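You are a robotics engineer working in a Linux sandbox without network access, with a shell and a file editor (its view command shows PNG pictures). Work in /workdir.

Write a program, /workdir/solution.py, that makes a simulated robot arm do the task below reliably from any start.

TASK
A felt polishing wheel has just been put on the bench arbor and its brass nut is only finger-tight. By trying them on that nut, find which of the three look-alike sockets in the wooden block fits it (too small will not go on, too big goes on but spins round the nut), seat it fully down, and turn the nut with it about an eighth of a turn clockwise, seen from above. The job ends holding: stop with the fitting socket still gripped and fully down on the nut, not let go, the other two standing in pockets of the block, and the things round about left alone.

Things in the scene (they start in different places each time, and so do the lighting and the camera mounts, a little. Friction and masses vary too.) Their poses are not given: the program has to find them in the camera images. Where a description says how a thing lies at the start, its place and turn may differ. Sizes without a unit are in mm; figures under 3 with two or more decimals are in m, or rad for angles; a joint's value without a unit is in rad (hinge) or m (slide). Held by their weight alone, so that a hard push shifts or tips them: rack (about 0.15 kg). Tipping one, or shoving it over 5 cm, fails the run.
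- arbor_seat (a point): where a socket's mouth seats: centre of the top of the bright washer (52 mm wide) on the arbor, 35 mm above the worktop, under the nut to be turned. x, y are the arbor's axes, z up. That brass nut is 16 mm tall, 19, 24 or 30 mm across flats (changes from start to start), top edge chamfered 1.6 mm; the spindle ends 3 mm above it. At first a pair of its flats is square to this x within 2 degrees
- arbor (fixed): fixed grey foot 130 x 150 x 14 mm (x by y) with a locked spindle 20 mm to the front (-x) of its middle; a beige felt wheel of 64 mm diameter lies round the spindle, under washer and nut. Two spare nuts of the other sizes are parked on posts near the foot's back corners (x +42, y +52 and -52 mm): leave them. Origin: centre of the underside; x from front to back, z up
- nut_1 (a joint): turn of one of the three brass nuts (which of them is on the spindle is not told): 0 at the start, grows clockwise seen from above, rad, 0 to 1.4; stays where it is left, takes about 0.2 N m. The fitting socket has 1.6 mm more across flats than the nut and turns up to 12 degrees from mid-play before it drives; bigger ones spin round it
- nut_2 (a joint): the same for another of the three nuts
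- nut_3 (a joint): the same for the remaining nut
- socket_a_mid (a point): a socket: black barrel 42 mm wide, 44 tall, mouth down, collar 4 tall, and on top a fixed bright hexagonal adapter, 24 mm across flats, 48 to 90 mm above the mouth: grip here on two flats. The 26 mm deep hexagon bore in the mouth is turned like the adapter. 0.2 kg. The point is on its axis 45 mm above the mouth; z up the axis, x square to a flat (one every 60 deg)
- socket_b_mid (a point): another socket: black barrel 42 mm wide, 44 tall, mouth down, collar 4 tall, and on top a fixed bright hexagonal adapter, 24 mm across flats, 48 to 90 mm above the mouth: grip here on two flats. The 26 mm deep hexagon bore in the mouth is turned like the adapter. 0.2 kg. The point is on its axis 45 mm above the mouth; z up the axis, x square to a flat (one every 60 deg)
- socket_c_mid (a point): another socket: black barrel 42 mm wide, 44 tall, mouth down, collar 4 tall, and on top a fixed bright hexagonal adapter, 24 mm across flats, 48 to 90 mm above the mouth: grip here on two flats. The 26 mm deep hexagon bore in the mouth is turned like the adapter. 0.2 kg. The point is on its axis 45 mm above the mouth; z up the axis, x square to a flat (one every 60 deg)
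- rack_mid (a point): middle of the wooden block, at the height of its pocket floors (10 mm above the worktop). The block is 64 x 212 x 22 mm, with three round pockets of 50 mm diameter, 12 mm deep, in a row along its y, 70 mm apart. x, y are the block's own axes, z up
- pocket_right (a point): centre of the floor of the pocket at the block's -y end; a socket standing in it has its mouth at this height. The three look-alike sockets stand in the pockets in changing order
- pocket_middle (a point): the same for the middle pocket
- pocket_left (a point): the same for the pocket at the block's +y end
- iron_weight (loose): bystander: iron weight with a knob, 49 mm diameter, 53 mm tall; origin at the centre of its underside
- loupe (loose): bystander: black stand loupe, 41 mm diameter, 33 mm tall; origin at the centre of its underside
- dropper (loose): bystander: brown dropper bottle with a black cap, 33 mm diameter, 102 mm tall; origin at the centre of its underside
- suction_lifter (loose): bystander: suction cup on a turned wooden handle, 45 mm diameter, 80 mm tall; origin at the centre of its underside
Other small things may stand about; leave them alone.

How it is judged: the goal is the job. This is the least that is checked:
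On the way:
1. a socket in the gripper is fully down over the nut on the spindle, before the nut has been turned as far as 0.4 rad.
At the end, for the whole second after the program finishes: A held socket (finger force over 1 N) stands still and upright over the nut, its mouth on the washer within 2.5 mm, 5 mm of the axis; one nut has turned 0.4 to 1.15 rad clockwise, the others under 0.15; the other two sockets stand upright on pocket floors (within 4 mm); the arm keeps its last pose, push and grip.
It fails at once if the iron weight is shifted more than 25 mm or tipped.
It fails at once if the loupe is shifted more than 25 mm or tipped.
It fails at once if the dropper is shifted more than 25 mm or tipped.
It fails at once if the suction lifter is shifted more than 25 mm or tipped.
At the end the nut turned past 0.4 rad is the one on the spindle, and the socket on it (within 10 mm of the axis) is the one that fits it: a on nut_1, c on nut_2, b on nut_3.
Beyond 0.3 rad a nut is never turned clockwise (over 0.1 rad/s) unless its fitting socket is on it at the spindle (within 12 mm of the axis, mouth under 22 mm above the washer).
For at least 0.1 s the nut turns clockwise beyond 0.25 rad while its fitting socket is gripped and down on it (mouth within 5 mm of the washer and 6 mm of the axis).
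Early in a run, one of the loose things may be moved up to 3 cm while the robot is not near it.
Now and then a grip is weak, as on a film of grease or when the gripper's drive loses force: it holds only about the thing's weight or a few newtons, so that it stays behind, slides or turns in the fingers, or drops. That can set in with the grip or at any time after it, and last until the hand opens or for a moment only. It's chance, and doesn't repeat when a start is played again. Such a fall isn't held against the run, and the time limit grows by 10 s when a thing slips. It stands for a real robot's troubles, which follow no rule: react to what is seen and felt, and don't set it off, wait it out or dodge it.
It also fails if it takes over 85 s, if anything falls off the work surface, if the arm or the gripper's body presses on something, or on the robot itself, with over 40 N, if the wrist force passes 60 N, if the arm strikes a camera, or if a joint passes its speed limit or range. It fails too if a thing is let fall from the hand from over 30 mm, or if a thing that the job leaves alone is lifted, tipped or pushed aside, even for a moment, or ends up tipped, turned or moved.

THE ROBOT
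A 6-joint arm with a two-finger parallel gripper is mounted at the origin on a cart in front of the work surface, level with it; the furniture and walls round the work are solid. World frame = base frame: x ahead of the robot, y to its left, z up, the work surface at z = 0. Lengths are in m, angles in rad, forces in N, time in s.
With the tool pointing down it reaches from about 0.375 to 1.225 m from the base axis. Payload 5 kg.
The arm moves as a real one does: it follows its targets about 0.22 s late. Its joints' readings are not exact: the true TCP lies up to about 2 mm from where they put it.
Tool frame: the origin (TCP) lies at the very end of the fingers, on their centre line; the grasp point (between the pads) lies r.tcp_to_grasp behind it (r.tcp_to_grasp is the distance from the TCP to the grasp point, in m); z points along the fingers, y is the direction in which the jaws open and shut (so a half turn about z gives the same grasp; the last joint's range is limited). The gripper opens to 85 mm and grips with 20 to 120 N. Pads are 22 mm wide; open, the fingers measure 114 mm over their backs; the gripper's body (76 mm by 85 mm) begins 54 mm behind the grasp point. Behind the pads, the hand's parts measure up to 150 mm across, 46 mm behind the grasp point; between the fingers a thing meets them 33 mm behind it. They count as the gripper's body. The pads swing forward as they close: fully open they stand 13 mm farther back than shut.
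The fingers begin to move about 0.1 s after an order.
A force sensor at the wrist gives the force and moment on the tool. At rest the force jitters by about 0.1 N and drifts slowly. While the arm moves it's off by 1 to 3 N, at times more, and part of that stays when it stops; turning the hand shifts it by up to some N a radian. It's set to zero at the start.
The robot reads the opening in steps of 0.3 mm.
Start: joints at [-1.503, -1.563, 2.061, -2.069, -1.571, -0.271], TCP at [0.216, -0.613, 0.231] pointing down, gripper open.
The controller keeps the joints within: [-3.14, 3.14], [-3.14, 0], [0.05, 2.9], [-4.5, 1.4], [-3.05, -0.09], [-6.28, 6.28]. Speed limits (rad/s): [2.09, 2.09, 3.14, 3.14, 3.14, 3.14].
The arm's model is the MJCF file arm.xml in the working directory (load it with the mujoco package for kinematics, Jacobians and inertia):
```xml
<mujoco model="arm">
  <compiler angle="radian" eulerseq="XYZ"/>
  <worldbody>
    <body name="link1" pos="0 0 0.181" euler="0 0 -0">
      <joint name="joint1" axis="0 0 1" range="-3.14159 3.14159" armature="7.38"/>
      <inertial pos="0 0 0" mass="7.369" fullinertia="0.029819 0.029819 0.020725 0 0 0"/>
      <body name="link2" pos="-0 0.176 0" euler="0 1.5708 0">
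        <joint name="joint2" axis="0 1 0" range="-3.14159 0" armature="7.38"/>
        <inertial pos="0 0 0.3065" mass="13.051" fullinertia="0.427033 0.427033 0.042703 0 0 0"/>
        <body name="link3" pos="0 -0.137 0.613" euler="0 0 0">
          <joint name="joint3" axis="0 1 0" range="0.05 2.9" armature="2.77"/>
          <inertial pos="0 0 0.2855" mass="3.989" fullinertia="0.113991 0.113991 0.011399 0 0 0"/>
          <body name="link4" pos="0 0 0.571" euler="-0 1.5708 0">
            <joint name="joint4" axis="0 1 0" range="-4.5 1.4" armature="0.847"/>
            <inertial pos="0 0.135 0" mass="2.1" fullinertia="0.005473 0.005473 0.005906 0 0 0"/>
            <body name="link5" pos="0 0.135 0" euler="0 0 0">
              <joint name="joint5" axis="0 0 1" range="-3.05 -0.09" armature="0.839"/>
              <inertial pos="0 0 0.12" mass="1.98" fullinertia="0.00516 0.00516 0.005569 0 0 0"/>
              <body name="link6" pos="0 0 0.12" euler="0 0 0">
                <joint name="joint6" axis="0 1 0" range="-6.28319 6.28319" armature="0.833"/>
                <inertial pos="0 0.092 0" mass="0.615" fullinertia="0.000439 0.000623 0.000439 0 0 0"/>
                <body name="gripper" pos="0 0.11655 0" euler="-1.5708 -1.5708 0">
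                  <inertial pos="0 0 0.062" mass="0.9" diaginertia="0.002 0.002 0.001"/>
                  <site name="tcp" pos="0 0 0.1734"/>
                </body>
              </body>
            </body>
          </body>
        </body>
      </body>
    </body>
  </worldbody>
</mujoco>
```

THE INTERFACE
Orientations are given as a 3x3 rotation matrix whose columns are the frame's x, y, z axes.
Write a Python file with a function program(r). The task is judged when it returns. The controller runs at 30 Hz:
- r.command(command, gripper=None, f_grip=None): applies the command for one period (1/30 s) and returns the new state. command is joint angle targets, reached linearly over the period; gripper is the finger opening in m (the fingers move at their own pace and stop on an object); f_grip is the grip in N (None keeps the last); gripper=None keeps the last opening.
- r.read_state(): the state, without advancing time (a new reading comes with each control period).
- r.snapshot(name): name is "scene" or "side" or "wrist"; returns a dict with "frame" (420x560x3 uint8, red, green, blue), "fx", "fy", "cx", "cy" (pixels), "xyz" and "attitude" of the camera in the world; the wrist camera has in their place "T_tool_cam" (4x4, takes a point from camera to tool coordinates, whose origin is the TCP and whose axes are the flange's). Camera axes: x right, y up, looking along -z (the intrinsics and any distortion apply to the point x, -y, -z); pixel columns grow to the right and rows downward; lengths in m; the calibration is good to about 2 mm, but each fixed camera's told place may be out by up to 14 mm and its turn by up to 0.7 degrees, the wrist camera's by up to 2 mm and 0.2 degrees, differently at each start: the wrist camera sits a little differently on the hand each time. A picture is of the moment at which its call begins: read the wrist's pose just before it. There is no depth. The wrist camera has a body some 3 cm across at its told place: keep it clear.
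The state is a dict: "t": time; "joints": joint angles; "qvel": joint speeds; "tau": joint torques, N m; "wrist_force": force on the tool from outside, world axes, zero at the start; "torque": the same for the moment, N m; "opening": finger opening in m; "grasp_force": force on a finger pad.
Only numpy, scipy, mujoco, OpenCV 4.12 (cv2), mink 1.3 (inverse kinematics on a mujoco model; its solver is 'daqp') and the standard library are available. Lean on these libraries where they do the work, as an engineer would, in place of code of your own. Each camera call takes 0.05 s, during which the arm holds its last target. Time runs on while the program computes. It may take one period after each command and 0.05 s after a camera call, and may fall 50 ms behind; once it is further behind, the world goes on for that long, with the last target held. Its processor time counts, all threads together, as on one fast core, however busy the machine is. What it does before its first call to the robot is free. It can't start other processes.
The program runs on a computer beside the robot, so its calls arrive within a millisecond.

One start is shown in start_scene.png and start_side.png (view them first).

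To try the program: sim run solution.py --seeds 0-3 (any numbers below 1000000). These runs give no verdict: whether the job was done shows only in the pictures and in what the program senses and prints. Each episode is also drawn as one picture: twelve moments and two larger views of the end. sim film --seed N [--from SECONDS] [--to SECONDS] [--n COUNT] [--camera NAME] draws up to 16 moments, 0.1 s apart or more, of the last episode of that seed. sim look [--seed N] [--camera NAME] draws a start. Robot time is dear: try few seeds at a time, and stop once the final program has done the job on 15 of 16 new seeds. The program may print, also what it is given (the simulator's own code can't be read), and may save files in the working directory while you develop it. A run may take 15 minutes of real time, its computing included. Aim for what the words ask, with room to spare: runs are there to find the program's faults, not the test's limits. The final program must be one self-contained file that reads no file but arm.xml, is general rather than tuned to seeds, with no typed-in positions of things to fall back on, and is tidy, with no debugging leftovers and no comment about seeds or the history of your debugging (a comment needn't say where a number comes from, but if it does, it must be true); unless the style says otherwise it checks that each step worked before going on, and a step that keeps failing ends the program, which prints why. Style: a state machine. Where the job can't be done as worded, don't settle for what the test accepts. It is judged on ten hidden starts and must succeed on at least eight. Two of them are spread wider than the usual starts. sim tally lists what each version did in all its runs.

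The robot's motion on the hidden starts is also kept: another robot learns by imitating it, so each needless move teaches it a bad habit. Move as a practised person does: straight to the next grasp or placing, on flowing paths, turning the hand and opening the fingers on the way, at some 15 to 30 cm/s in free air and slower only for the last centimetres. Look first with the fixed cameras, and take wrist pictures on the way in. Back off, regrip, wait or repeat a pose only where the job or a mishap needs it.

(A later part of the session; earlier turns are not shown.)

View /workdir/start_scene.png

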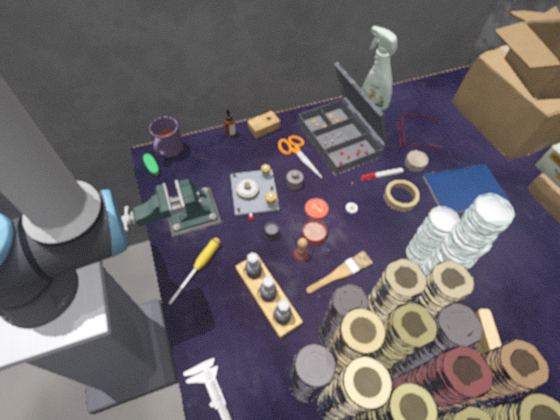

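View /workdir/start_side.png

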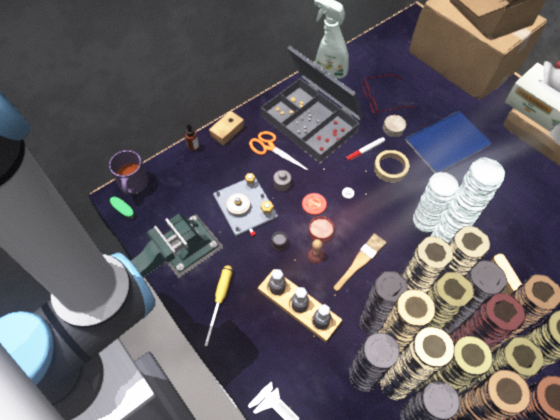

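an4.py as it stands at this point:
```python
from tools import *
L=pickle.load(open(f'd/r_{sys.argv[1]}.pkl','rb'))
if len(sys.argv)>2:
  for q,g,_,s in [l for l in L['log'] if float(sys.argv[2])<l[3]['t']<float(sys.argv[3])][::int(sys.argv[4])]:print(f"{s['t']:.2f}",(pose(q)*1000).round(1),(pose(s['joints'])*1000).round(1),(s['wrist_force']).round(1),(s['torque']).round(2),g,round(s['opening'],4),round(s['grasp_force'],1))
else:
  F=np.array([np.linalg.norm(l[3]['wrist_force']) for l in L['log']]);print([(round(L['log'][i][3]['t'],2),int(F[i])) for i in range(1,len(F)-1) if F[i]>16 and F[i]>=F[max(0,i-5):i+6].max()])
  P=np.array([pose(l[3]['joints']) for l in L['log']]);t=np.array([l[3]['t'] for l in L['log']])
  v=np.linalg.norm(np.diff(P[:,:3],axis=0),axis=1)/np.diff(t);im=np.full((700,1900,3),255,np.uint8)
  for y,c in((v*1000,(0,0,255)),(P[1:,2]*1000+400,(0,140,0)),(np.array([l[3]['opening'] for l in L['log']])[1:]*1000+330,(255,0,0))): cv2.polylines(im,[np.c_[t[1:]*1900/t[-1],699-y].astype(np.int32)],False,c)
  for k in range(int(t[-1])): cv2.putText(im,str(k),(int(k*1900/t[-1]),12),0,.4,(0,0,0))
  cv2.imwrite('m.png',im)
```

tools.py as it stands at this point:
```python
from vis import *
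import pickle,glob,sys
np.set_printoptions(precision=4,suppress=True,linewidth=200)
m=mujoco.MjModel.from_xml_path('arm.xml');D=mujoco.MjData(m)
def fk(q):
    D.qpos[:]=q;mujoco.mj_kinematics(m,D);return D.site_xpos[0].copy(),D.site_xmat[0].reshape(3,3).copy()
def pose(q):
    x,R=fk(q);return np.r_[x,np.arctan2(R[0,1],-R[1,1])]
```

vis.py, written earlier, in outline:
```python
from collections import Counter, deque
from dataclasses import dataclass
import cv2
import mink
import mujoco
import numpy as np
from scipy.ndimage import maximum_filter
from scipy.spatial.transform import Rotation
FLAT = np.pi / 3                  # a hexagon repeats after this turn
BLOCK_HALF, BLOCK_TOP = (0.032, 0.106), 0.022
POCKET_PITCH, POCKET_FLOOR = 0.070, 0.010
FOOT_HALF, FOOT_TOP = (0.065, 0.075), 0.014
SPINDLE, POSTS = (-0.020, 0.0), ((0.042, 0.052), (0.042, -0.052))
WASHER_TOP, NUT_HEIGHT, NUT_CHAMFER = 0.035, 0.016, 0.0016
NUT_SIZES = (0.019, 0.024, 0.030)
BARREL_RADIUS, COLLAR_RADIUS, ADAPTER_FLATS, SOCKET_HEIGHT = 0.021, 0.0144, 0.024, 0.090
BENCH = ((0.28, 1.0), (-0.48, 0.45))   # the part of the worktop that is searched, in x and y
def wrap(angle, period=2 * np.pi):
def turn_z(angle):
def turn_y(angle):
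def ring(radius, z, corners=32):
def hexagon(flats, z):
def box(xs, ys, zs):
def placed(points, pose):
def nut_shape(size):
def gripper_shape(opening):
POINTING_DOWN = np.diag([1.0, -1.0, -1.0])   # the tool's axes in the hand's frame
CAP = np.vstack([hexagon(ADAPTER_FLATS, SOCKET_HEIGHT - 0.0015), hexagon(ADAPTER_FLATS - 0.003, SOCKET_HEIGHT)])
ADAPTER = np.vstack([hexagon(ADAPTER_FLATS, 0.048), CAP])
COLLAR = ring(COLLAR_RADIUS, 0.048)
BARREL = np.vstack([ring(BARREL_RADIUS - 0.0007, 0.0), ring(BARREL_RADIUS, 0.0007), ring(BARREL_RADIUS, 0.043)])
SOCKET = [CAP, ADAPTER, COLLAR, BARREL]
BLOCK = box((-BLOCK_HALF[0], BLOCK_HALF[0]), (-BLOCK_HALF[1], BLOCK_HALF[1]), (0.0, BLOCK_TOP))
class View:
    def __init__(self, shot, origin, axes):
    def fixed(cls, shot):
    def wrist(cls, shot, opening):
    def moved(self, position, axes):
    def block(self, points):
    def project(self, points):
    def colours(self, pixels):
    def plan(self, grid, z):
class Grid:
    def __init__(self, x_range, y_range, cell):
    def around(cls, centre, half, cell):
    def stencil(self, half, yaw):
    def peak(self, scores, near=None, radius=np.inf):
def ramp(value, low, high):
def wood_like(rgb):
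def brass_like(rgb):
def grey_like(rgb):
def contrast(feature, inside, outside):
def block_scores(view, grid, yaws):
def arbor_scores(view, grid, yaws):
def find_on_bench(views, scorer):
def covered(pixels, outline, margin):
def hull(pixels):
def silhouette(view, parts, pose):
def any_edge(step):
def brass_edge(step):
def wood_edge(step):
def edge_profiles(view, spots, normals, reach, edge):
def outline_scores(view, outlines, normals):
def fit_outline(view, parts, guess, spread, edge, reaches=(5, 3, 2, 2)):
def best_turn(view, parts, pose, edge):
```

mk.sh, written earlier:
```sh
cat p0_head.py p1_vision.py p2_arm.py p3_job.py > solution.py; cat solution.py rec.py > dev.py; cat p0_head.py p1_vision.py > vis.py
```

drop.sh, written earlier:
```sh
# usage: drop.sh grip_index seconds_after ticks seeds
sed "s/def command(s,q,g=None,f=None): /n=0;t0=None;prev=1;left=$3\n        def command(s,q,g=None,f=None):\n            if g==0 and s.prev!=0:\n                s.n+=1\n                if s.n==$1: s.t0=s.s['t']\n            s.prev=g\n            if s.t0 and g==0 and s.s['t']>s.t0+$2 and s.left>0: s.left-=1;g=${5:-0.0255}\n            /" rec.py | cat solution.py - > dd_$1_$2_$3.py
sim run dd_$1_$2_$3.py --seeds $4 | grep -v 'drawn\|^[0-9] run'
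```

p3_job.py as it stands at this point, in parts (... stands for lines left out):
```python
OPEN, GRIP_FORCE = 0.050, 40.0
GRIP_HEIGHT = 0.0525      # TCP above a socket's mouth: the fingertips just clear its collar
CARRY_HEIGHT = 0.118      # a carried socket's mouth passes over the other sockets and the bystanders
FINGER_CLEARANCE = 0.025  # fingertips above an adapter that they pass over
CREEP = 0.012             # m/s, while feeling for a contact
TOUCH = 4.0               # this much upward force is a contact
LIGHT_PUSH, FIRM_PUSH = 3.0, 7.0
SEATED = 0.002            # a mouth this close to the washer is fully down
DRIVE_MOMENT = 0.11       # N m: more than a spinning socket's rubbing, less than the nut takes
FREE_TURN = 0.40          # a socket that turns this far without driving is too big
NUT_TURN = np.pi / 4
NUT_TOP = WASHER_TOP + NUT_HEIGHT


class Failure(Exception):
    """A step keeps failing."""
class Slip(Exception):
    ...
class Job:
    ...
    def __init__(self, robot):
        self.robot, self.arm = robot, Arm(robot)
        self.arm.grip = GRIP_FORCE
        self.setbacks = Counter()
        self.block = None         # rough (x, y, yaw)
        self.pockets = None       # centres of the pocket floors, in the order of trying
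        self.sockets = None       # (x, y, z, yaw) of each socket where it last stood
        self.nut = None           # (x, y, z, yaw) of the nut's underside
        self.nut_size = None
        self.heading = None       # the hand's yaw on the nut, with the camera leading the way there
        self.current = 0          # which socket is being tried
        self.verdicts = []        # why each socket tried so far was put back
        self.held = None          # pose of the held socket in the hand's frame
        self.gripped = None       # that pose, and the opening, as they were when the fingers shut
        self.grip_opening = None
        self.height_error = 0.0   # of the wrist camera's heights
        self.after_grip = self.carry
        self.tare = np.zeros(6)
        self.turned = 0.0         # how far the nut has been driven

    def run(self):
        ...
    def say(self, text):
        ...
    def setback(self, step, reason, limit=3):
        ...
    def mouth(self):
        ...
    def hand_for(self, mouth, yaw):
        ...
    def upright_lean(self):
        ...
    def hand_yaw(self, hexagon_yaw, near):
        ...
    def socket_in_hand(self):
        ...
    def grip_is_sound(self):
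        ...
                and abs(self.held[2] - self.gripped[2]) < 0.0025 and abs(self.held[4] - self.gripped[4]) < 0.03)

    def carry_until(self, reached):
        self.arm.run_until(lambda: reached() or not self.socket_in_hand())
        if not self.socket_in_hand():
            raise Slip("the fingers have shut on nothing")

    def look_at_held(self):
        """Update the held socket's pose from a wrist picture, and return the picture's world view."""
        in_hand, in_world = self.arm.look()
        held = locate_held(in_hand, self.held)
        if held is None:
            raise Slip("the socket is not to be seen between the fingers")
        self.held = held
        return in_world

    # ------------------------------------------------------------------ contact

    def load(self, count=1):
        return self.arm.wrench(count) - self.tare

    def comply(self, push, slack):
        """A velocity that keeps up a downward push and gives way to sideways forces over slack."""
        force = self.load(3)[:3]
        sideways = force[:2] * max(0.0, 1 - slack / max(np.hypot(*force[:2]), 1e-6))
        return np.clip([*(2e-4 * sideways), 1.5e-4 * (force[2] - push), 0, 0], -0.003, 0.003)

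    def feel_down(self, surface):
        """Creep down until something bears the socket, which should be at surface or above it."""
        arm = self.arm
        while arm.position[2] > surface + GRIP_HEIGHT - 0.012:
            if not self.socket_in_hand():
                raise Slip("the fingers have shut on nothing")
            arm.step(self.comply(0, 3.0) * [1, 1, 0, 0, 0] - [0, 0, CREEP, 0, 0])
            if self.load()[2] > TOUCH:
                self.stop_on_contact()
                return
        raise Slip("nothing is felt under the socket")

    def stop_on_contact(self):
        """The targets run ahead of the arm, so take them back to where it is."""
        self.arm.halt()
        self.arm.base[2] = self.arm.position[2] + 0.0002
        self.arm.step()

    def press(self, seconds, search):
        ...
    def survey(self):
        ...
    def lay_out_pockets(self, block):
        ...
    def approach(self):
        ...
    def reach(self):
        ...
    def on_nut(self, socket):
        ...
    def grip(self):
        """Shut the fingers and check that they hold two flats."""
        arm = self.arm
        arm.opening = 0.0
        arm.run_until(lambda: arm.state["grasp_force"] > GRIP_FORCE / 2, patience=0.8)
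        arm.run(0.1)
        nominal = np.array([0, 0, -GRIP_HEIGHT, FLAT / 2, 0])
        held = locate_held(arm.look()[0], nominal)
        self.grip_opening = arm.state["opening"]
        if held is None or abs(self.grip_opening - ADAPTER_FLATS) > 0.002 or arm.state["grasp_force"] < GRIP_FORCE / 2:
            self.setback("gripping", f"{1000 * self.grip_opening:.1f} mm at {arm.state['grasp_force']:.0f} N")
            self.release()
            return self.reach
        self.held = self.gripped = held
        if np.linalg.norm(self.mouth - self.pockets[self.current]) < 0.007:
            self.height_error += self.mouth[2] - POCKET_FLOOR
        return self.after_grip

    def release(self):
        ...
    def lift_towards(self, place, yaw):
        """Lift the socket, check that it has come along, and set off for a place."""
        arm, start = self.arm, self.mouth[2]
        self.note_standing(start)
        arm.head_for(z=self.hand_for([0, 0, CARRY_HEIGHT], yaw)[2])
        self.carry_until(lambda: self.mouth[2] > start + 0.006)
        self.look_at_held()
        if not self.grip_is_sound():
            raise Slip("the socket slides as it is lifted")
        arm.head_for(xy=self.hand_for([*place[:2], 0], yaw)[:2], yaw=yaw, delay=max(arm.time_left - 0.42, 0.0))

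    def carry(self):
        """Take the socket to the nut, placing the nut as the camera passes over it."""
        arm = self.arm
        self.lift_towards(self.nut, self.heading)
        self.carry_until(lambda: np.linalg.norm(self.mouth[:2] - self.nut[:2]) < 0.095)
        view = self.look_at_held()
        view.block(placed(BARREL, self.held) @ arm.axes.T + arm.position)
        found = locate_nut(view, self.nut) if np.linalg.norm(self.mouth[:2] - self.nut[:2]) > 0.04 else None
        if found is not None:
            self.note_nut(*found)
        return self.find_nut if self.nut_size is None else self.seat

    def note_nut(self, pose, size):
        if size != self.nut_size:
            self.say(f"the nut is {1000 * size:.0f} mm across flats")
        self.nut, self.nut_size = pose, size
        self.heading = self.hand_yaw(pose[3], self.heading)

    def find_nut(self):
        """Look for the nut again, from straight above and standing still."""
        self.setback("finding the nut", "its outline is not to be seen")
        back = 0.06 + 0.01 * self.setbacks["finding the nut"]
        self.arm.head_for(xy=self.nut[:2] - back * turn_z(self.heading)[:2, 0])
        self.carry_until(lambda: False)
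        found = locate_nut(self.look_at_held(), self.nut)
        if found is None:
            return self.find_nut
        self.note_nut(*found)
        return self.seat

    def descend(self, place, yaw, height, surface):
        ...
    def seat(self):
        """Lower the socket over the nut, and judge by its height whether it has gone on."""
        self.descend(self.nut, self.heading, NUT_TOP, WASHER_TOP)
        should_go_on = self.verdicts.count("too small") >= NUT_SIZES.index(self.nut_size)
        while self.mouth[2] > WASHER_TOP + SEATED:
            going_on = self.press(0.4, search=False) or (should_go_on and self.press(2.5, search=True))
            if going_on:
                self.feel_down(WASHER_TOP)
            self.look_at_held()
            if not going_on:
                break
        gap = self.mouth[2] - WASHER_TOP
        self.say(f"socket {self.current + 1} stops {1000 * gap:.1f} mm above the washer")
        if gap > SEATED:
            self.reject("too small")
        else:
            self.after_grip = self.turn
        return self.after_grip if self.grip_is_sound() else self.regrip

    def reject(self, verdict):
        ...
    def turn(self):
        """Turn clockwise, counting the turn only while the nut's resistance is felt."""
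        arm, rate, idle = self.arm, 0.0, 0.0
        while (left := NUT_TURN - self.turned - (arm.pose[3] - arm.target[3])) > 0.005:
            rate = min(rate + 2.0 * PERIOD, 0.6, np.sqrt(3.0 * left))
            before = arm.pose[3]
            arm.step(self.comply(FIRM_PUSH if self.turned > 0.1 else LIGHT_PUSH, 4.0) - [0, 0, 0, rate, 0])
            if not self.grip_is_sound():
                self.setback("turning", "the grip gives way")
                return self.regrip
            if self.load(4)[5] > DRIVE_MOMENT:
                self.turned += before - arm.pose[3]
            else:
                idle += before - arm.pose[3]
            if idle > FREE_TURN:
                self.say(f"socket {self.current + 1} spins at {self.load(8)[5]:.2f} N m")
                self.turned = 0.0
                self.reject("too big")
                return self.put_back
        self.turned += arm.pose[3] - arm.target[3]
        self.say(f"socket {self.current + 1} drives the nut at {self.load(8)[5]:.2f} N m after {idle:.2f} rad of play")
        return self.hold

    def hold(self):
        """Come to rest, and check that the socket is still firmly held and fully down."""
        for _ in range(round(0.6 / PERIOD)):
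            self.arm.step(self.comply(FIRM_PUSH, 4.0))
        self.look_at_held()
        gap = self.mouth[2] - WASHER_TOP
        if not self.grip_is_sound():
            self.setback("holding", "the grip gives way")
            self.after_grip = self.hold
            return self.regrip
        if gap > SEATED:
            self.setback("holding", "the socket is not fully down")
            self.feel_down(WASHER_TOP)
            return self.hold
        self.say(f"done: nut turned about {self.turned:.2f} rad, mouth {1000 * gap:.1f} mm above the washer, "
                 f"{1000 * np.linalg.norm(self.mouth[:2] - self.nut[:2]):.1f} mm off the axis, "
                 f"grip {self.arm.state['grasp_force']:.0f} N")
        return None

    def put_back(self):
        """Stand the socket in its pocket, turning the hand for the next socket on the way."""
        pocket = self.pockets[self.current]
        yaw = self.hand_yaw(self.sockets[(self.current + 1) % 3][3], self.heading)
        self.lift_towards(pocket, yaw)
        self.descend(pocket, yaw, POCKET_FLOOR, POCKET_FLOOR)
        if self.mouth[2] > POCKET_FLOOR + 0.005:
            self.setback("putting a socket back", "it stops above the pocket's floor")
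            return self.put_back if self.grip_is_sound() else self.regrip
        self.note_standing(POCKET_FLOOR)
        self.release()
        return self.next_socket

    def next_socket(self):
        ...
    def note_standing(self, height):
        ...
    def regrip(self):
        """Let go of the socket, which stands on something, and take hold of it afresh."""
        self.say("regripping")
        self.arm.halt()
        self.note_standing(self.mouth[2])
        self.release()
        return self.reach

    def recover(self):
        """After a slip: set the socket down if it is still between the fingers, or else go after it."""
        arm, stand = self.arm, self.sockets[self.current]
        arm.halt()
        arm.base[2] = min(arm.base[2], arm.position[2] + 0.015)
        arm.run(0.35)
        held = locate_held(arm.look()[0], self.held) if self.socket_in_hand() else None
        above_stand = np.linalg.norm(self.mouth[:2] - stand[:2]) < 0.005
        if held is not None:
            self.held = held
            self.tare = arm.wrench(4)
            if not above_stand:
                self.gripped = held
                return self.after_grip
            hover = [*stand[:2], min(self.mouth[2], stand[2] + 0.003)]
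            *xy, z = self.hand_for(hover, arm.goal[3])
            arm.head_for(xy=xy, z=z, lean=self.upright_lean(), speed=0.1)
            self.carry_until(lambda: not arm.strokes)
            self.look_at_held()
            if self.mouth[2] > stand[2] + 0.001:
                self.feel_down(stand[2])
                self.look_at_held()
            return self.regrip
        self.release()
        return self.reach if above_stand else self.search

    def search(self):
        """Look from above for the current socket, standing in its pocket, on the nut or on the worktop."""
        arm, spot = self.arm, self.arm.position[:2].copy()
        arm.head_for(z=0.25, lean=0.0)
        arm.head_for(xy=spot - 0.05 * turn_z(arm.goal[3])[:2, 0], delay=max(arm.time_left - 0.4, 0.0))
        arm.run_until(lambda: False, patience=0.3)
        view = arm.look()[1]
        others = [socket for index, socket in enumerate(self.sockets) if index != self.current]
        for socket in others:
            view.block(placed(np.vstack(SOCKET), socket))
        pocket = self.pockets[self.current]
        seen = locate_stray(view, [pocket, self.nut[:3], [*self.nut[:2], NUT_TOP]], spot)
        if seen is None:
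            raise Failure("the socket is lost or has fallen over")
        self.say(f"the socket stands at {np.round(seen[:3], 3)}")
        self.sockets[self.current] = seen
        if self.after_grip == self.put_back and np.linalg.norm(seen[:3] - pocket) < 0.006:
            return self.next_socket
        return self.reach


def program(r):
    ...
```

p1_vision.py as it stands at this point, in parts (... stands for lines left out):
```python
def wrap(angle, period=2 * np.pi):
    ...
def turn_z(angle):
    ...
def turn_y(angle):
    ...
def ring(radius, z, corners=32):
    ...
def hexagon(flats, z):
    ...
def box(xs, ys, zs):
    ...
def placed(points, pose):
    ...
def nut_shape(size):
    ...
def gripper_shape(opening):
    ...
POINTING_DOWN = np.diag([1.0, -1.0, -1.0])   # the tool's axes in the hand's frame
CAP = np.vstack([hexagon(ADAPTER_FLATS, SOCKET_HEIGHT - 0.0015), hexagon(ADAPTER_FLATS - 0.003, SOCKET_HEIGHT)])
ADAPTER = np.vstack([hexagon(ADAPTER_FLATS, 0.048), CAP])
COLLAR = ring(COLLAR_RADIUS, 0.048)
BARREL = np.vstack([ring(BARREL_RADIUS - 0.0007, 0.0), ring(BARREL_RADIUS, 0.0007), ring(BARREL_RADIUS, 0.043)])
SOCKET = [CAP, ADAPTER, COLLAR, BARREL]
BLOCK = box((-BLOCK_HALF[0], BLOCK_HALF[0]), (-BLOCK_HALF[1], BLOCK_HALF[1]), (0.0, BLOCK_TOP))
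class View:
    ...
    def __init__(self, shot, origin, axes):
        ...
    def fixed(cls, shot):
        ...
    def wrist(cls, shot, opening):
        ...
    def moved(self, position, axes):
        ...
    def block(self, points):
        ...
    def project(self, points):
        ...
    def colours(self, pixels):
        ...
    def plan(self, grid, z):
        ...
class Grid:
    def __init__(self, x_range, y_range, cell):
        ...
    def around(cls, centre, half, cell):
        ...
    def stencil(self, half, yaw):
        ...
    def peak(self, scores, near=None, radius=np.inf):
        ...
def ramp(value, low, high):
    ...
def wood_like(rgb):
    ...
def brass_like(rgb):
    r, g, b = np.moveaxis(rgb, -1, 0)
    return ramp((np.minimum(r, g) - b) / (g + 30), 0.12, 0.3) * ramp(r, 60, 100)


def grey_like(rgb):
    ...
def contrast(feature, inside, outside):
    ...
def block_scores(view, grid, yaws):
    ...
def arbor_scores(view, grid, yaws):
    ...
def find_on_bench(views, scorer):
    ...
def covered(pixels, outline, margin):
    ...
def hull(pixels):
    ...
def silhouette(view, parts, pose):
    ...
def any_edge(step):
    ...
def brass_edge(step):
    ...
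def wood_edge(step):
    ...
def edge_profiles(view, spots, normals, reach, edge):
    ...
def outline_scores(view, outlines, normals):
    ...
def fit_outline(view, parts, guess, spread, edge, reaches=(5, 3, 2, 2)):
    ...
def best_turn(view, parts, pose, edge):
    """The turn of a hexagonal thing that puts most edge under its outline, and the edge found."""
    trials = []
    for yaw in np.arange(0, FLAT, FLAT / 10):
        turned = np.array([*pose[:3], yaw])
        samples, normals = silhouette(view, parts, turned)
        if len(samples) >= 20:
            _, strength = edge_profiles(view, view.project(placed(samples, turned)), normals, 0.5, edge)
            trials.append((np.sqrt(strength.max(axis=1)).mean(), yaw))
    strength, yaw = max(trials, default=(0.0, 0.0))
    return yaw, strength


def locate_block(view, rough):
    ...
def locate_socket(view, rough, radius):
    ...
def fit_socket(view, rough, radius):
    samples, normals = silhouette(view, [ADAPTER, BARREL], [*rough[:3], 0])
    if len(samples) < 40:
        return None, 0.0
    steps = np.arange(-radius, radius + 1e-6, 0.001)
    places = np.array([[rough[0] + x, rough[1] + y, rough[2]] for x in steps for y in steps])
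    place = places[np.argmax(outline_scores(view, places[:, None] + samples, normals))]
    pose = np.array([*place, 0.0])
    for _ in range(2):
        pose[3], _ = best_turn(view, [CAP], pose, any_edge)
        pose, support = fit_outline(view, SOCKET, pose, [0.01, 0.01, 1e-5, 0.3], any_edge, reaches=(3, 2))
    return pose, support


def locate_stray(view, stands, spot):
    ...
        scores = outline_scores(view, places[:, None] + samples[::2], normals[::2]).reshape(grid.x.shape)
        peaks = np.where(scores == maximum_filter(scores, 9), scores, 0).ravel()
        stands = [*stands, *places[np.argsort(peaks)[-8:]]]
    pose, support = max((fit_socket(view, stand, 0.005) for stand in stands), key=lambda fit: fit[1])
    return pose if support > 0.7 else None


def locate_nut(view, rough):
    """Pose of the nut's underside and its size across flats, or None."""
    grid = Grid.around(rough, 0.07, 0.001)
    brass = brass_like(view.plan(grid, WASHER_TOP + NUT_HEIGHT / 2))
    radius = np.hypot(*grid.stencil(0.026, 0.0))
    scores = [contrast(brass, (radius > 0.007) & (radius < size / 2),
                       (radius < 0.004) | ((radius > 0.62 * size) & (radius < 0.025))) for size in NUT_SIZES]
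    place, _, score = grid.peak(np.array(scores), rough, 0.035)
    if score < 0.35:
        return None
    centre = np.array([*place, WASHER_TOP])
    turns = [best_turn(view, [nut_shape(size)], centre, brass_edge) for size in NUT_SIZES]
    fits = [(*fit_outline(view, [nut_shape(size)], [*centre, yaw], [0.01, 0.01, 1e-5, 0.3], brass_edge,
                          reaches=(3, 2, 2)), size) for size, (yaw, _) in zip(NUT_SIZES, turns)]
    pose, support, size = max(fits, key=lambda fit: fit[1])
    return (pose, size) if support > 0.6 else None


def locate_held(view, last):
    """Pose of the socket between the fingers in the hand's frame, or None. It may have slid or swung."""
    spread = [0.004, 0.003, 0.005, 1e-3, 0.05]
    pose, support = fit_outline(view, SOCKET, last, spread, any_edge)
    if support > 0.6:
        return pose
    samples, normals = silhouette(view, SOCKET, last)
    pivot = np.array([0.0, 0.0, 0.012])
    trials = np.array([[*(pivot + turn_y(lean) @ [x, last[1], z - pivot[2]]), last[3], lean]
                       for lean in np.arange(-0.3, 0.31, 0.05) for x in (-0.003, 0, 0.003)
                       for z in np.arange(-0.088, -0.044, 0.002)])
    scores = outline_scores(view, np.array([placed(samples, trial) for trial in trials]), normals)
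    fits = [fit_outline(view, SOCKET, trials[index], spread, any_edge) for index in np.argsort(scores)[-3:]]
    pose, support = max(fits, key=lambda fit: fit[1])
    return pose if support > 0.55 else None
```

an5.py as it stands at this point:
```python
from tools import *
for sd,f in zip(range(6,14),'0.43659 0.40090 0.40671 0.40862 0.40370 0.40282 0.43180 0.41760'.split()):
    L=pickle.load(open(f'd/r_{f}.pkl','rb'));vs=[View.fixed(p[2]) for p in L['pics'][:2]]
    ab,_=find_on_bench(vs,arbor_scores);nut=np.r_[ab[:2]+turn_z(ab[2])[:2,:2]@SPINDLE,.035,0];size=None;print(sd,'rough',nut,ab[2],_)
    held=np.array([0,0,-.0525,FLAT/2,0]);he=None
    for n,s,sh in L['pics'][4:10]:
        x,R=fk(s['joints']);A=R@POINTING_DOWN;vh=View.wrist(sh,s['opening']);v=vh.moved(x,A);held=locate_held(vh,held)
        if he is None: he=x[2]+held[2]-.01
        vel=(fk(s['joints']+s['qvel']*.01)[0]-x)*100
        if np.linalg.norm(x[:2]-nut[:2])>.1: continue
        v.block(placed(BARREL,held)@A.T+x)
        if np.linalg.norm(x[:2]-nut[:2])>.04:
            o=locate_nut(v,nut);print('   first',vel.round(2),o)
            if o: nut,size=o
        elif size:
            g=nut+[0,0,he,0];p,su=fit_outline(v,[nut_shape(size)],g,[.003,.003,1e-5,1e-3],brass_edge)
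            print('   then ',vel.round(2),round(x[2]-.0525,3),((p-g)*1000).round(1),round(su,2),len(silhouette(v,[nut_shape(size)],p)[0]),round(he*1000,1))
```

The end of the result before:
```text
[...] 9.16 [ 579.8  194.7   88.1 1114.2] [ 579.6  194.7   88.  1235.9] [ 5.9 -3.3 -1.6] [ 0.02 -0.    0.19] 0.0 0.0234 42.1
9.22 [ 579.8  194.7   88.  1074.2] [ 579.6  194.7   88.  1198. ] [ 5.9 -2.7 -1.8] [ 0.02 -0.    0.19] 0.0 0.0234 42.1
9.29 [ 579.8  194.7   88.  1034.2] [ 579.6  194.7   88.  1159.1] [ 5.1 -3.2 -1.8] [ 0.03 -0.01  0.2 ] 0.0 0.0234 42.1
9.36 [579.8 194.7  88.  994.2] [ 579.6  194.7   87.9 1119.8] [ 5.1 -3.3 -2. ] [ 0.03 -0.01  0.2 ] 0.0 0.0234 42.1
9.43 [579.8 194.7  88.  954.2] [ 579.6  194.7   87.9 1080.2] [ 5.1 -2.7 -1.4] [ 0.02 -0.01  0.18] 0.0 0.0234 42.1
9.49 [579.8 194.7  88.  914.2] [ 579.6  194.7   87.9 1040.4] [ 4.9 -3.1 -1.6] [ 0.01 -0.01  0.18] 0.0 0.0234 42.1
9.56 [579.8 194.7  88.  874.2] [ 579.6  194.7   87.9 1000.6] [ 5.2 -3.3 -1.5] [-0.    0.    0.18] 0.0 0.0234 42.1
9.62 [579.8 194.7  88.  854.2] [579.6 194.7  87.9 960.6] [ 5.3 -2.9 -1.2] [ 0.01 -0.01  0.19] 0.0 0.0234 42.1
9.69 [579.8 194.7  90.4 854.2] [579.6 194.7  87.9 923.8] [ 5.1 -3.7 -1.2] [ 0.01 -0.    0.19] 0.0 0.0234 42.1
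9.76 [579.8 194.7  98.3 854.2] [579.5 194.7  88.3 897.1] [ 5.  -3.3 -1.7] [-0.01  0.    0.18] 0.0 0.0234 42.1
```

```bash
cd /workdir; python an4.py 0.43180 8.1 8.55 1; cat > an6.py <<'E'
from tools import *
import vis
of=vis.fit_outline
def ff(*a,**k):
    o=of(*a,**k);print('  fit',o);return o
vis.fit_outline=ff
op=Grid.peak
def pk(*a,**k):
    o=op(*a,**k);print('  peak',o);return o
Grid.peak=pk
for f,nut in(('0.40862',[.6052,.1414]),('0.40282',[.5337,.1912]),('0.41760',[.5722,.1886])):
  L=pickle.load(open(f'd/r_{f}.pkl','rb'));n,s,sh=L['pics'][6]
  x,R=fk(s['joints']);v=View.wrist(sh,s['opening']).moved(x,R@POINTING_DOWN);print(locate_nut(v,np.r_[nut,.035,0]))
  if f=='0.40862': print(sh['frame'][96,325:370:2].tolist())
E
python an6.py
```

```text
8.11 [ 545.8  222.8  148.1 1362.7] [ 545.4  222.8  111.5 1362.6] [ 2.2 -0.1 -3.4] [ 0.01  0.13 -0.06] 0.0 0.0234 39.2
8.19 [ 545.8  222.8  155.8 1362.7] [ 545.7  222.8  123.6 1362.7] [ 3.1  0.6 -1.9] [ 0.02  0.12 -0.06] 0.0 0.0234 39.3
8.22 [ 545.8  222.5  162.1 1362.5] [ 546.   222.9  128.7 1362.7] [ 3.   1.2 -2.7] [ 0.02  0.09 -0.04] 0.0 0.0234 39.3
8.26 [ 545.8  221.7  166.6 1362.1] [ 546.   222.8  133.7 1362.7] [ 3.4 -0.8 -1.9] [ 0.05  0.12 -0.05] 0.0 0.0234 39.4
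8.29 [ 545.7  220.3  169.4 1361.4] [ 546.   222.8  138.8 1362.6] [ 2.8 -0.9 -2. ] [ 0.04  0.1  -0.04] 0.0 0.0234 39.4
8.32 [ 545.7  217.9  170.8 1360.1] [ 546.1  222.6  143.9 1362.6] [ 2.6 -0.5 -1.9] [ 0.07  0.1  -0.04] 0.0 0.0237 17.1
8.36 [ 545.6  214.6  171.1 1358.4] [ 546.2  222.3  148.8 1362.4] [ 3.   0.3 -1. ] [ 0.06  0.09 -0.05] 0.0 0.0237 13.6
8.39 [ 545.4  210.2  171.1 1356.1] [ 546.2  221.7  153.2 1362.1] [ 3.7 -0.1 -0.4] [ 0.11  0.14 -0.06] 0.0 0.0237 12.6
8.43 [ 545.3  204.7  171.1 1353.3] [ 546.2  220.6  157.1 1361.6] [ 2.7  0.5 -0.1] [ 0.13  0.13 -0.06] 0.0 0.0234 46.1
8.46 [ 545.1  198.2  171.1 1349.9] [ 546.2  219.   160.2 1360.8] [ 3.   1.3 -0.8] [ 0.16  0.11 -0.05] 0.0 0.0234 46.1
8.49 [ 544.9  190.8  171.1 1346.1] [ 546.1  216.7  162.7 1359.6] [ 3.3  1.7 -1.3] [ 0.17  0.11 -0.07] 0.0 0.0234 46.1
8.53 [ 544.6  182.6  171.1 1341.8] [ 545.9  213.7  164.7 1358.1] [ 2.5  1.3 -1.2] [ 0.17  0.13 -0.06] 0.0 0.0234 46.1
  peak (array([0.6182, 0.1344]), np.int64(1), np.float32(0.6105516))
  fit (array([0.6195, 0.1333, 0.035 , 0.1883]), np.float64(0.34615384615384615))
  fit (array([0.6169, 0.134 , 0.035 , 0.2111]), np.float64(0.5846153846153846))
  fit (array([0.6215, 0.1338, 0.035 , 0.8398]), np.float64(0.1728395061728395))
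None
[[177, 179, 176], [147, 138, 120], [194, 168, 125], [241, 221, 151], [254, 252, 188], [254, 250, 182], [179, 164, 137], [156, 155, 159], [231, 234, 236], [252, 253, 253], [252, 253, 253], [251, 251, 252], [251, 252, 253], [250, 251, 252], [245, 246, 248], [217, 219, 222], [187, 182, 173], [254, 251, 190], [255, 253, 192], [251, 239, 165], [253, 252, 248], [254, 254, 254], [254, 254, 254]]
  peak (array([0.5397, 0.1972]), np.int64(0), np.float32(0.38220638))
  fit (array([0.5399, 0.1966, 0.035 , 0.7643]), np.float64(0.6923076923076923))
  fit (array([0.5369, 0.1987, 0.035 , 0.2397]), np.float64(0.15384615384615385))
  fit (array([0.5399, 0.1997, 0.035 , 0.4289]), np.float64(0.0))
(array([0.5399, 0.1966, 0.035 , 0.7643]), 0.019)
  peak (array([0.5812, 0.1946]), np.int64(1), np.float32(0.42552093))
  fit (array([0.5833, 0.1937, 0.035 , 0.4446]), np.float64(0.2692307692307692))
  fit (array([0.5807, 0.194 , 0.035 , 0.8712]), np.float64(1.0))
  fit (array([0.5833, 0.196 , 0.035 , 0.4387]), np.float64(0.08536585365853659))
(array([0.5807, 0.194 , 0.035 , 0.8712]), 0.024)
```

```bash
cd /workdir; python - <<'E'
s=open('p3_job.py').read()
def rep(a,b,new):
    global s
    i=s.index(a);j=s.index(b,i);s=s[:i]+new+s[j:]
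def sub(a,b):
    global s
    assert a in s,a
    s=s.replace(a,b)
rep("    def look_at_held","    # ------------------------------------------------------------------ contact",'''    def look_at_held(self):
        """Update the held socket's pose from a wrist picture. Returns the picture as a view of the world."""
        in_hand, in_world = self.arm.look()
        held = locate_held(in_hand, self.held)
        self.held_is_seen = held is not None
        if self.held_is_seen:
            self.held = held
        elif self.arm.state["grasp_force"] < 0.3:
            raise Slip("the socket is neither seen nor felt between the fingers")
        in_world.block(placed(BARREL, self.held) @ self.arm.axes.T + self.arm.position)
        return in_world

''')
sub("        self.gripped = None ","        self.held_is_seen = False\n        self.gripped = None ")
rep("    def feel_down","    def stop_on_contact",'''    def feel_down(self, surface):
        """Creep down until something bears the socket, or until the fingers would pass its collar."""
        arm = self.arm
        while arm.position[2] > surface + GRIP_HEIGHT - 0.010:
            if not self.socket_in_hand():
                raise Slip("the fingers have shut on nothing")
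            arm.step(self.comply(0, 2.0) * [1, 1, 0, 0, 0] - [0, 0, CREEP, 0, 0])
            rubbing = min(0.6 * np.hypot(*self.load(3)[:2]), TOUCH)
            if self.load()[2] > TOUCH + rubbing:
                break
        self.stop_on_contact()

''')
sub("2e-4 * sideways","3e-4 * sideways")
sub('''        arm.opening = 0.0
''','''        arm.opening, self.tare = 0.0, arm.wrench(2)
''')
sub('''        if not self.grip_is_sound():
            raise Slip("the socket slides as''','''        if not (self.held_is_seen and self.grip_is_sound()):
            raise Slip("the socket slides as''')
sub("self.mouth[2] > start + 0.006)","self.mouth[2] > start + 0.006 or not self.grip_is_sound())")
rep("        view = self.look_at_held()\n        view.block","    def find_nut",'''        view = self.look_at_held()
        if np.linalg.norm(self.mouth[:2] - self.nut[:2]) > 0.04:
            self.sight_nut(view)
        return self.find_nut if self.nut_size is None else self.seat

    def sight_nut(self, view):
        found = locate_nut(view, [*self.nut[:2], WASHER_TOP + self.height_error])
        if found is None:
            return
        pose, size = found
        if size != self.nut_size:
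            self.say(f"the nut is {1000 * size:.0f} mm across flats")
        self.nut, self.nut_size = np.array([*pose[:2], WASHER_TOP, pose[3]]), size
        self.heading = self.hand_yaw(pose[3], self.heading)

''')
rep("        found = locate_nut(self.look_at_held()","        gap = self.mouth[2] - WASHER_TOP\n        self.say(f\"socket",'''        self.sight_nut(self.look_at_held())
        return self.find_nut if self.nut_size is None else self.seat

    def swoop(self, place, height, yaw, overlap):
        """Head for the point just above height at a place, starting down before the travel is over."""
        arm = self.arm
        *xy, z = self.hand_for([*place[:2], height + HOVER], yaw)
        if np.linalg.norm(xy - arm.goal[:2]) > 0.0002 or abs(yaw - arm.goal[3]) > 0.002:
            arm.head_for(xy=xy, yaw=yaw, lean=self.upright_lean())
        self.carry_until(lambda: arm.time_left < overlap)
        arm.head_for(z=z, speed=0.2)

    def set_down(self, place, height, surface):
        """Finish a descent at a place, feeling for what bears the socket between height and surface."""
        arm = self.arm
        *xy, z = self.hand_for([*place[:2], height + HOVER], arm.goal[3])
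        arm.head_for(xy=xy, z=z, lean=self.upright_lean(), least=0.3)
        self.tare = arm.wrench(10)
        self.carry_until(lambda: not arm.strokes or self.load()[2] > 2 * TOUCH)
        if self.load()[2] > 2 * TOUCH:
            self.stop_on_contact()
        else:
            self.tare = arm.wrench(4)
            self.feel_down(surface)
        self.look_at_held()

    def seat(self):
        """Lower the socket over the nut, and judge by its height whether it has gone on."""
        self.swoop(self.nut, NUT_TOP, self.heading, overlap=0.27)
        self.carry_until(lambda: np.linalg.norm(self.mouth[:2] - self.nut[:2]) < 0.006 or self.mouth[2] < 0.10)
        # A picture taken at full speed smears, so the nut's place is refined from this slower one.
        self.nut[:2] = refine_nut(self.look_at_held(), self.nut + [0, 0, self.height_error, 0], self.nut_size)[:2]
        self.set_down(self.nut, NUT_TOP, WASHER_TOP)
        should_go_on = self.verdicts.count("too small") >= NUT_SIZES.index(self.nut_size)
        for _ in range(5):
            if self.mouth[2] < WASHER_TOP + SEATED:
                break
            going_on = (self.press(0.4, search=False) or self.mouth[2] < NUT_TOP - 0.004
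                        or (should_go_on and self.press(2.5, search=True)))
            if going_on:
                self.feel_down(WASHER_TOP)
            self.look_at_held()
            if not going_on:
                break
''')
sub('''        self.descend(pocket, yaw, POCKET_FLOOR, POCKET_FLOOR)
''','''        self.swoop(pocket, POCKET_FLOOR, yaw, overlap=0.48)
        self.carry_until(lambda: self.mouth[2] < POCKET_FLOOR + 0.075)
        self.look_at_held()
        self.set_down(pocket, POCKET_FLOOR, POCKET_FLOOR)
''')
sub("CREEP = ","HOVER = 0.003             # a brisk descent ends this far above the expected contact\nCREEP = ")
sub("FREE_TURN = 0.40 ","FREE_TURN = 0.50 ")
sub("DRIVE_MOMENT = 0.11 ","MOMENT_DRIFT = 0.12       # N m a radian that the sensor may drift as the hand turns\nDRIVE_MOMENT = 0.10 ")
rep("        arm, rate, idle = ","        self.turned += arm.pose[3] - arm.target[3]",'''        arm, rate, idle, driven = self.arm, 0.0, 0.0, 0.0
        while (left := NUT_TURN - self.turned - (arm.pose[3] - arm.target[3])) > 0.005:
            rate = min(rate + 2.0 * PERIOD, 0.6, np.sqrt(3.0 * left))
            before = arm.pose[3]
            arm.step(self.comply(FIRM_PUSH if driven > 0.15 else LIGHT_PUSH, 4.0) - [0, 0, 0, rate, 0])
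            if not self.grip_is_sound():
                self.setback("turning", "the grip gives way")
                return self.regrip
            turn = before - arm.pose[3]
            if self.load(4)[5] > DRIVE_MOMENT - MOMENT_DRIFT * max(driven - 0.1, 0.0):
                driven += turn
                self.turned += turn
            else:
                idle += turn
            if idle > FREE_TURN:
                if self.turned > 0.3:
                    self.setback("turning", "the nut's resistance is no longer felt")
                    return self.regrip
                self.turned = 0.0
                self.reject("too big")
                return self.put_back
''')
rep("    def recover","    def search",'''    def recover(self):
        """After a slip: set the socket down if it is still between the fingers, or else go after it."""
        arm, stand = self.arm, self.sockets[self.current]
        arm.halt()
        arm.base[2] = min(arm.base[2], arm.position[2] + 0.015)
        arm.run(0.3)
        above_stand = np.linalg.norm(arm.position[:2] - stand[:2]) < 0.01
        held = locate_held(arm.look()[0], self.held)
        if not self.socket_in_hand() or (held is None and arm.state["grasp_force"] < 0.3):
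            self.release()
            return self.reach if above_stand else self.search
        if held is not None:
            self.held = held
        if not above_stand:
            return self.put_back if self.after_grip == self.put_back else self.seat
        if self.mouth[2] > stand[2] + 0.001:
            self.set_down(stand, min(stand[2], self.mouth[2] - HOVER), stand[2])
        return self.regrip

''')
open('p3_job.py','w').write(s)
s=open('p1_vision.py').read()
sub("0.12, 0.3) * ramp(r, 60, 100)","0.09, 0.22) * ramp(r, 50, 85)")
rep("def locate_nut","def locate_held",'''def locate_nut(view, rough):
    """Pose of the underside of the nut near a rough point, and its size across flats, or None."""
    grid = Grid.around(rough, 0.07, 0.001)
    brass = brass_like(view.plan(grid, rough[2] + 0.75 * NUT_HEIGHT))
    radius = np.hypot(*grid.stencil(0.026, 0.0))
    scores = [contrast(brass, (radius > 0.007) & (radius < size / 2),
                       (radius < 0.004) | ((radius > 0.62 * size) & (radius < 0.023))) for size in NUT_SIZES]
    place, _, score = grid.peak(np.array(scores), rough, 0.04)
    if score < 0.2:
        return None
    fits = []
    for size in NUT_SIZES:
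        parts, centre = [nut_shape(size)], [*place, rough[2]]
        guess = [*centre, best_turn(view, parts, centre, brass_edge)]
        fits.append((*fit_outline(view, parts, guess, [0.01, 0.01, 1e-5, 0.3], brass_edge, (3, 2, 2)), size))
    (_, second, _), (pose, support, size) = sorted(fits, key=lambda fit: fit[1])[1:]
    return (pose, size) if support > max(0.45, 1.4 * second) else None


def refine_nut(view, nut, size):
    """The nut's pose from as much of it as shows past the held socket; unchanged if that is too little."""
    pose, support = fit_outline(view, [nut_shape(size)], nut, [0.003, 0.003, 1e-5, 1e-3], brass_edge)
    return pose if support > 0.6 and np.linalg.norm(pose[:2] - nut[:2]) < 0.0035 else nut


''')
sub('''under its outline, and the edge found."""''','''under its outline."""''')
sub('''    strength, yaw = max(trials, default=(0.0, 0.0))
    return yaw, strength''','''    return max(trials, default=(0.0, 0.0))[1]''')
sub("pose[3], _ = best_turn","pose[3] = best_turn")
sub("    if len(samples) >= 20:\n            _, strength","    if len(samples) >= 20:\n            _, strength") if False else None
open('p1_vision.py','w').write(s)
E
sh mk.sh; sed -i 's/locate_nut(v,nut)/locate_nut(v,nut[:3])/' an5.py; python an6.py | grep -v '\[\['; python - <<'E'
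import pickle,glob,numpy as np
for f in glob.glob('/workdir/d/r_*'):
    L=pickle.load(open(f,'rb'))['log'];k=0;o=[]
    for q,g,_,s in L:
        k=k+1 if g==0 else 0
        if k>14 and s['grasp_force']<33:o.append((round(s['t'],2),round(s['grasp_force'])))
    if o:print(f,o[:8])
E
sim run dev.py --seeds 9,11 | grep -v drawn
sh drop.sh 1 0.45 25 6 > o1 & sh drop.sh 1 0.55 2 7 0.025 > o2 &  sh drop.sh 1 2.6 10 8 >o3 & sh drop.sh 1 5.2 6 6 0.028 > o4; wait; cat o1 o2 o3 o4
```

```text
  peak (array([0.6172, 0.1344]), np.int64(1), np.float32(0.9385392))
  fit (array([0.6156, 0.1348, 0.035 , 0.7964]), np.float64(0.21153846153846154))
  fit (array([0.6169, 0.134 , 0.035 , 0.2091]), np.float64(0.5846153846153846))
  fit (array([0.617 , 0.1378, 0.035 , 0.9092]), np.float64(0.09876543209876543))
(array([0.6169, 0.134 , 0.035 , 0.2091]), 0.024)
  peak (array([0.5397, 0.1972]), np.int64(0), np.float32(0.54337144))
  fit (array([0.5399, 0.1966, 0.035 , 0.7643]), np.float64(0.6923076923076923))
  fit (array([0.5369, 0.1987, 0.035 , 0.2397]), np.float64(0.15384615384615385))
  fit (array([0.5399, 0.1997, 0.035 , 0.4289]), np.float64(0.0))
(array([0.5399, 0.1966, 0.035 , 0.7643]), 0.019)
  peak (array([0.5812, 0.1946]), np.int64(1), np.float32(0.71033525))
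  fit (array([0.5833, 0.1937, 0.035 , 0.4446]), np.float64(0.2692307692307692))
  fit (array([0.5807, 0.194 , 0.035 , 0.8712]), np.float64(1.0))
  fit (array([0.5833, 0.196 , 0.035 , 0.4387]), np.float64(0.08536585365853659))
(array([0.5807, 0.194 , 0.035 , 0.8712]), 0.024)
/workdir/d/r_0.43180.pkl [(8.32, 17), (8.36, 14), (8.39, 13)]
/workdir/d/r_0.40975.pkl [(6.03, 0), (6.06, 0), (6.09, 0), (6.12, 0), (6.16, 0), (6.19, 0), (6.28, 0), (6.31, 0)]
/workdir/d/r_0.42190.pkl [(4.64, 30), (4.67, 29), (4.71, 28), (4.74, 28), (4.78, 28), (4.86, 28), (4.89, 28), (4.92, 28)]
/workdir/d/r_0.42770.pkl [(6.41, 0), (6.44, 0), (6.53, 0), (6.56, 0), (6.59, 0), (6.62, 0), (6.66, 0), (6.69, 0)]
/workdir/d/r_0.42754.pkl [(6.35, 0), (6.38, 0), (6.42, 0), (6.45, 0), (6.48, 0), (6.52, 0), (6.6, 0), (6.63, 0)]
seed 9: ran (12.23 s, 0.07 s of it while the program computed)
  peaks (forces smoothed over 0.04 s; joint_speed as a share of its limit): {'wrist_N': 16.67, 'joint_speed': 0.33}
  printed:
      5.7 s  the nut is 24 mm across flats
      8.4 s  socket 1 stops 0.2 mm above the washer
     10.3 s  socket 1 drives the nut at 0.25 N m after 0.16 rad of play
     10.9 s  done: nut turned about 0.78 rad, mouth 0.5 mm above the washer, 1.4 mm off the axis, grip 42 N
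    saved d/r_0.40862.pkl
    held z [-0.2, -0.2, 0.0, -0.1, -0.0, 0.1]
    held x [-0.7, -0.8, -0.8, -0.8, -0.7, -1.1] y -0.0007
    lean [-3, -3, -1, -2, -3, 3]
seed 11: ran (12.62 s, 0.08 s of it while the program computed)
  peaks (forces smoothed over 0.04 s; joint_speed as a share of its limit): {'wrist_N': 23.51, 'joint_speed': 0.37}
  printed:
      6.0 s  the nut is 19 mm across flats
      8.7 s  socket 1 stops 0.1 mm above the washer
     10.7 s  socket 1 drives the nut at 0.23 N m after 0.24 rad of play
     11.3 s  done: nut turned about 0.78 rad, mouth -0.2 mm above the washer, 2.1 mm off the axis, grip 41 N
    saved d/r_0.40282.pkl
    held z [-1.0, -1.0, -0.8, -0.8, -0.9, -1.4]
    held x [-1.4, -1.5, -1.3, -1.4, -1.5, -1.8] y -0.0007
    lean [4, 6, 4, 5, 5, 6]
2 run
seed 6: ran (17.08 s, 0.07 s of it while the program computed)
  peaks (forces smoothed over 0.04 s; joint_speed as a share of its limit): {'wrist_N': 28.59, 'joint_speed': 0.34}
  printed:
      4.5 s  keeping hold of the socket: the socket slides as it is lifted
      5.5 s  regripping
      6.8 s  keeping hold of the socket: the socket slides as it is lifted
      7.2 s  regripping
      9.7 s  the nut is 30 mm across flats
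     12.3 s  socket 1 stops 0.3 mm above the washer
     12.3 s  regripping
     15.1 s  socket 1 drives the nut at 0.31 N m after 0.06 rad of play
     15.7 s  done: nut turned about 0.78 rad, mouth -0.0 mm above the washer, 0.5 mm off the axis, grip 42 N
    saved d/r_0.43659.pkl
    held z [0.8, 0.8, 8.0, 4.2, 1.4, 1.3, -4.4, 0.9, 0.8, -2.0, -1.8, -1.6, 1.0, 0.8]
    held x [-0.4, -0.5, 2.3, 1.9, 0.5, 0.5, 0.6, 0.4, 0.4, -0.6, -0.4, -0.3, 0.5, 0.4] y -0.0006
    lean [2, 3, 47, 42, 4, 4, 3, 2, 1, 11, 11, 9, 0, 0]
seed 7: ran (15.04 s, 0.09 s of it while the program computed)
  peaks (forces smoothed over 0.04 s; joint_speed as a share of its limit): {'wrist_N': 17.77, 'joint_speed': 0.3}
  printed:
      4.9 s  keeping hold of the socket: the socket slides as it is lifted
      6.1 s  regripping
      8.5 s  the nut is 30 mm across flats
     11.2 s  socket 1 stops 0.4 mm above the washer
     13.1 s  socket 1 drives the nut at 0.20 N m after 0.14 rad of play
     13.7 s  done: nut turned about 0.78 rad, mouth 1.1 mm above the washer, 0.5 mm off the axis, grip 25 N
    saved d/r_0.40090.pkl
    held z [0.3, -1.9, -5.0, -5.0, 0.5, 0.6, 1.3, 0.6, 1.0, 1.9]
    held x [-0.3, -0.3, -0.3, -0.3, 0.2, 0.3, 0.7, 0.3, 0.3, 0.2] y 0.0004
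    lean [2, 4, 2, 2, 2, 2, 5, 3, 2, 5]
seed 8: ran (10.19 s, 0.29 s of it while the program computed)
  peaks (forces smoothed over 0.04 s; joint_speed as a share of its limit): {'wrist_N': 10.26, 'joint_speed': 0.43}
  printed:
      6.0 s  the nut is 30 mm across flats
      6.6 s  keeping hold of the socket: the socket is neither seen nor felt between the fingers
    giving up: the socket is lost or has fallen over
    saved d/r_0.40671.pkl
    held z [-0.2, -0.2, -0.2]
    held x [-0.8, -0.9, -0.9] y 0.0006
    lean [3, 5, 4]
seed 6: ran (13.67 s, 0.1 s of it while the program computed)
  peaks (forces smoothed over 0.04 s; joint_speed as a share of its limit): {'wrist_N': 12.06, 'joint_speed': 0.34}
  printed:
      5.7 s  the nut is 30 mm across flats
      8.4 s  socket 1 stops 0.1 mm above the washer
      9.3 s  turning: the grip gives way
      9.3 s  regripping
     11.7 s  socket 1 drives the nut at 0.28 N m after 0.03 rad of play
     12.3 s  done: nut turned about 0.78 rad, mouth -0.2 mm above the washer, 0.7 mm off the axis, grip 42 N
    saved d/r_0.43659.pkl
    held z [0.8, 0.6, 0.6, 0.7, 0.7, 0.9, 0.4]
    held x [-0.4, -0.4, -0.3, -0.2, -0.3, 0.5, 0.4] y -0.0006
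    lean [2, 0, 0, -1, 0, 0, -2]
```

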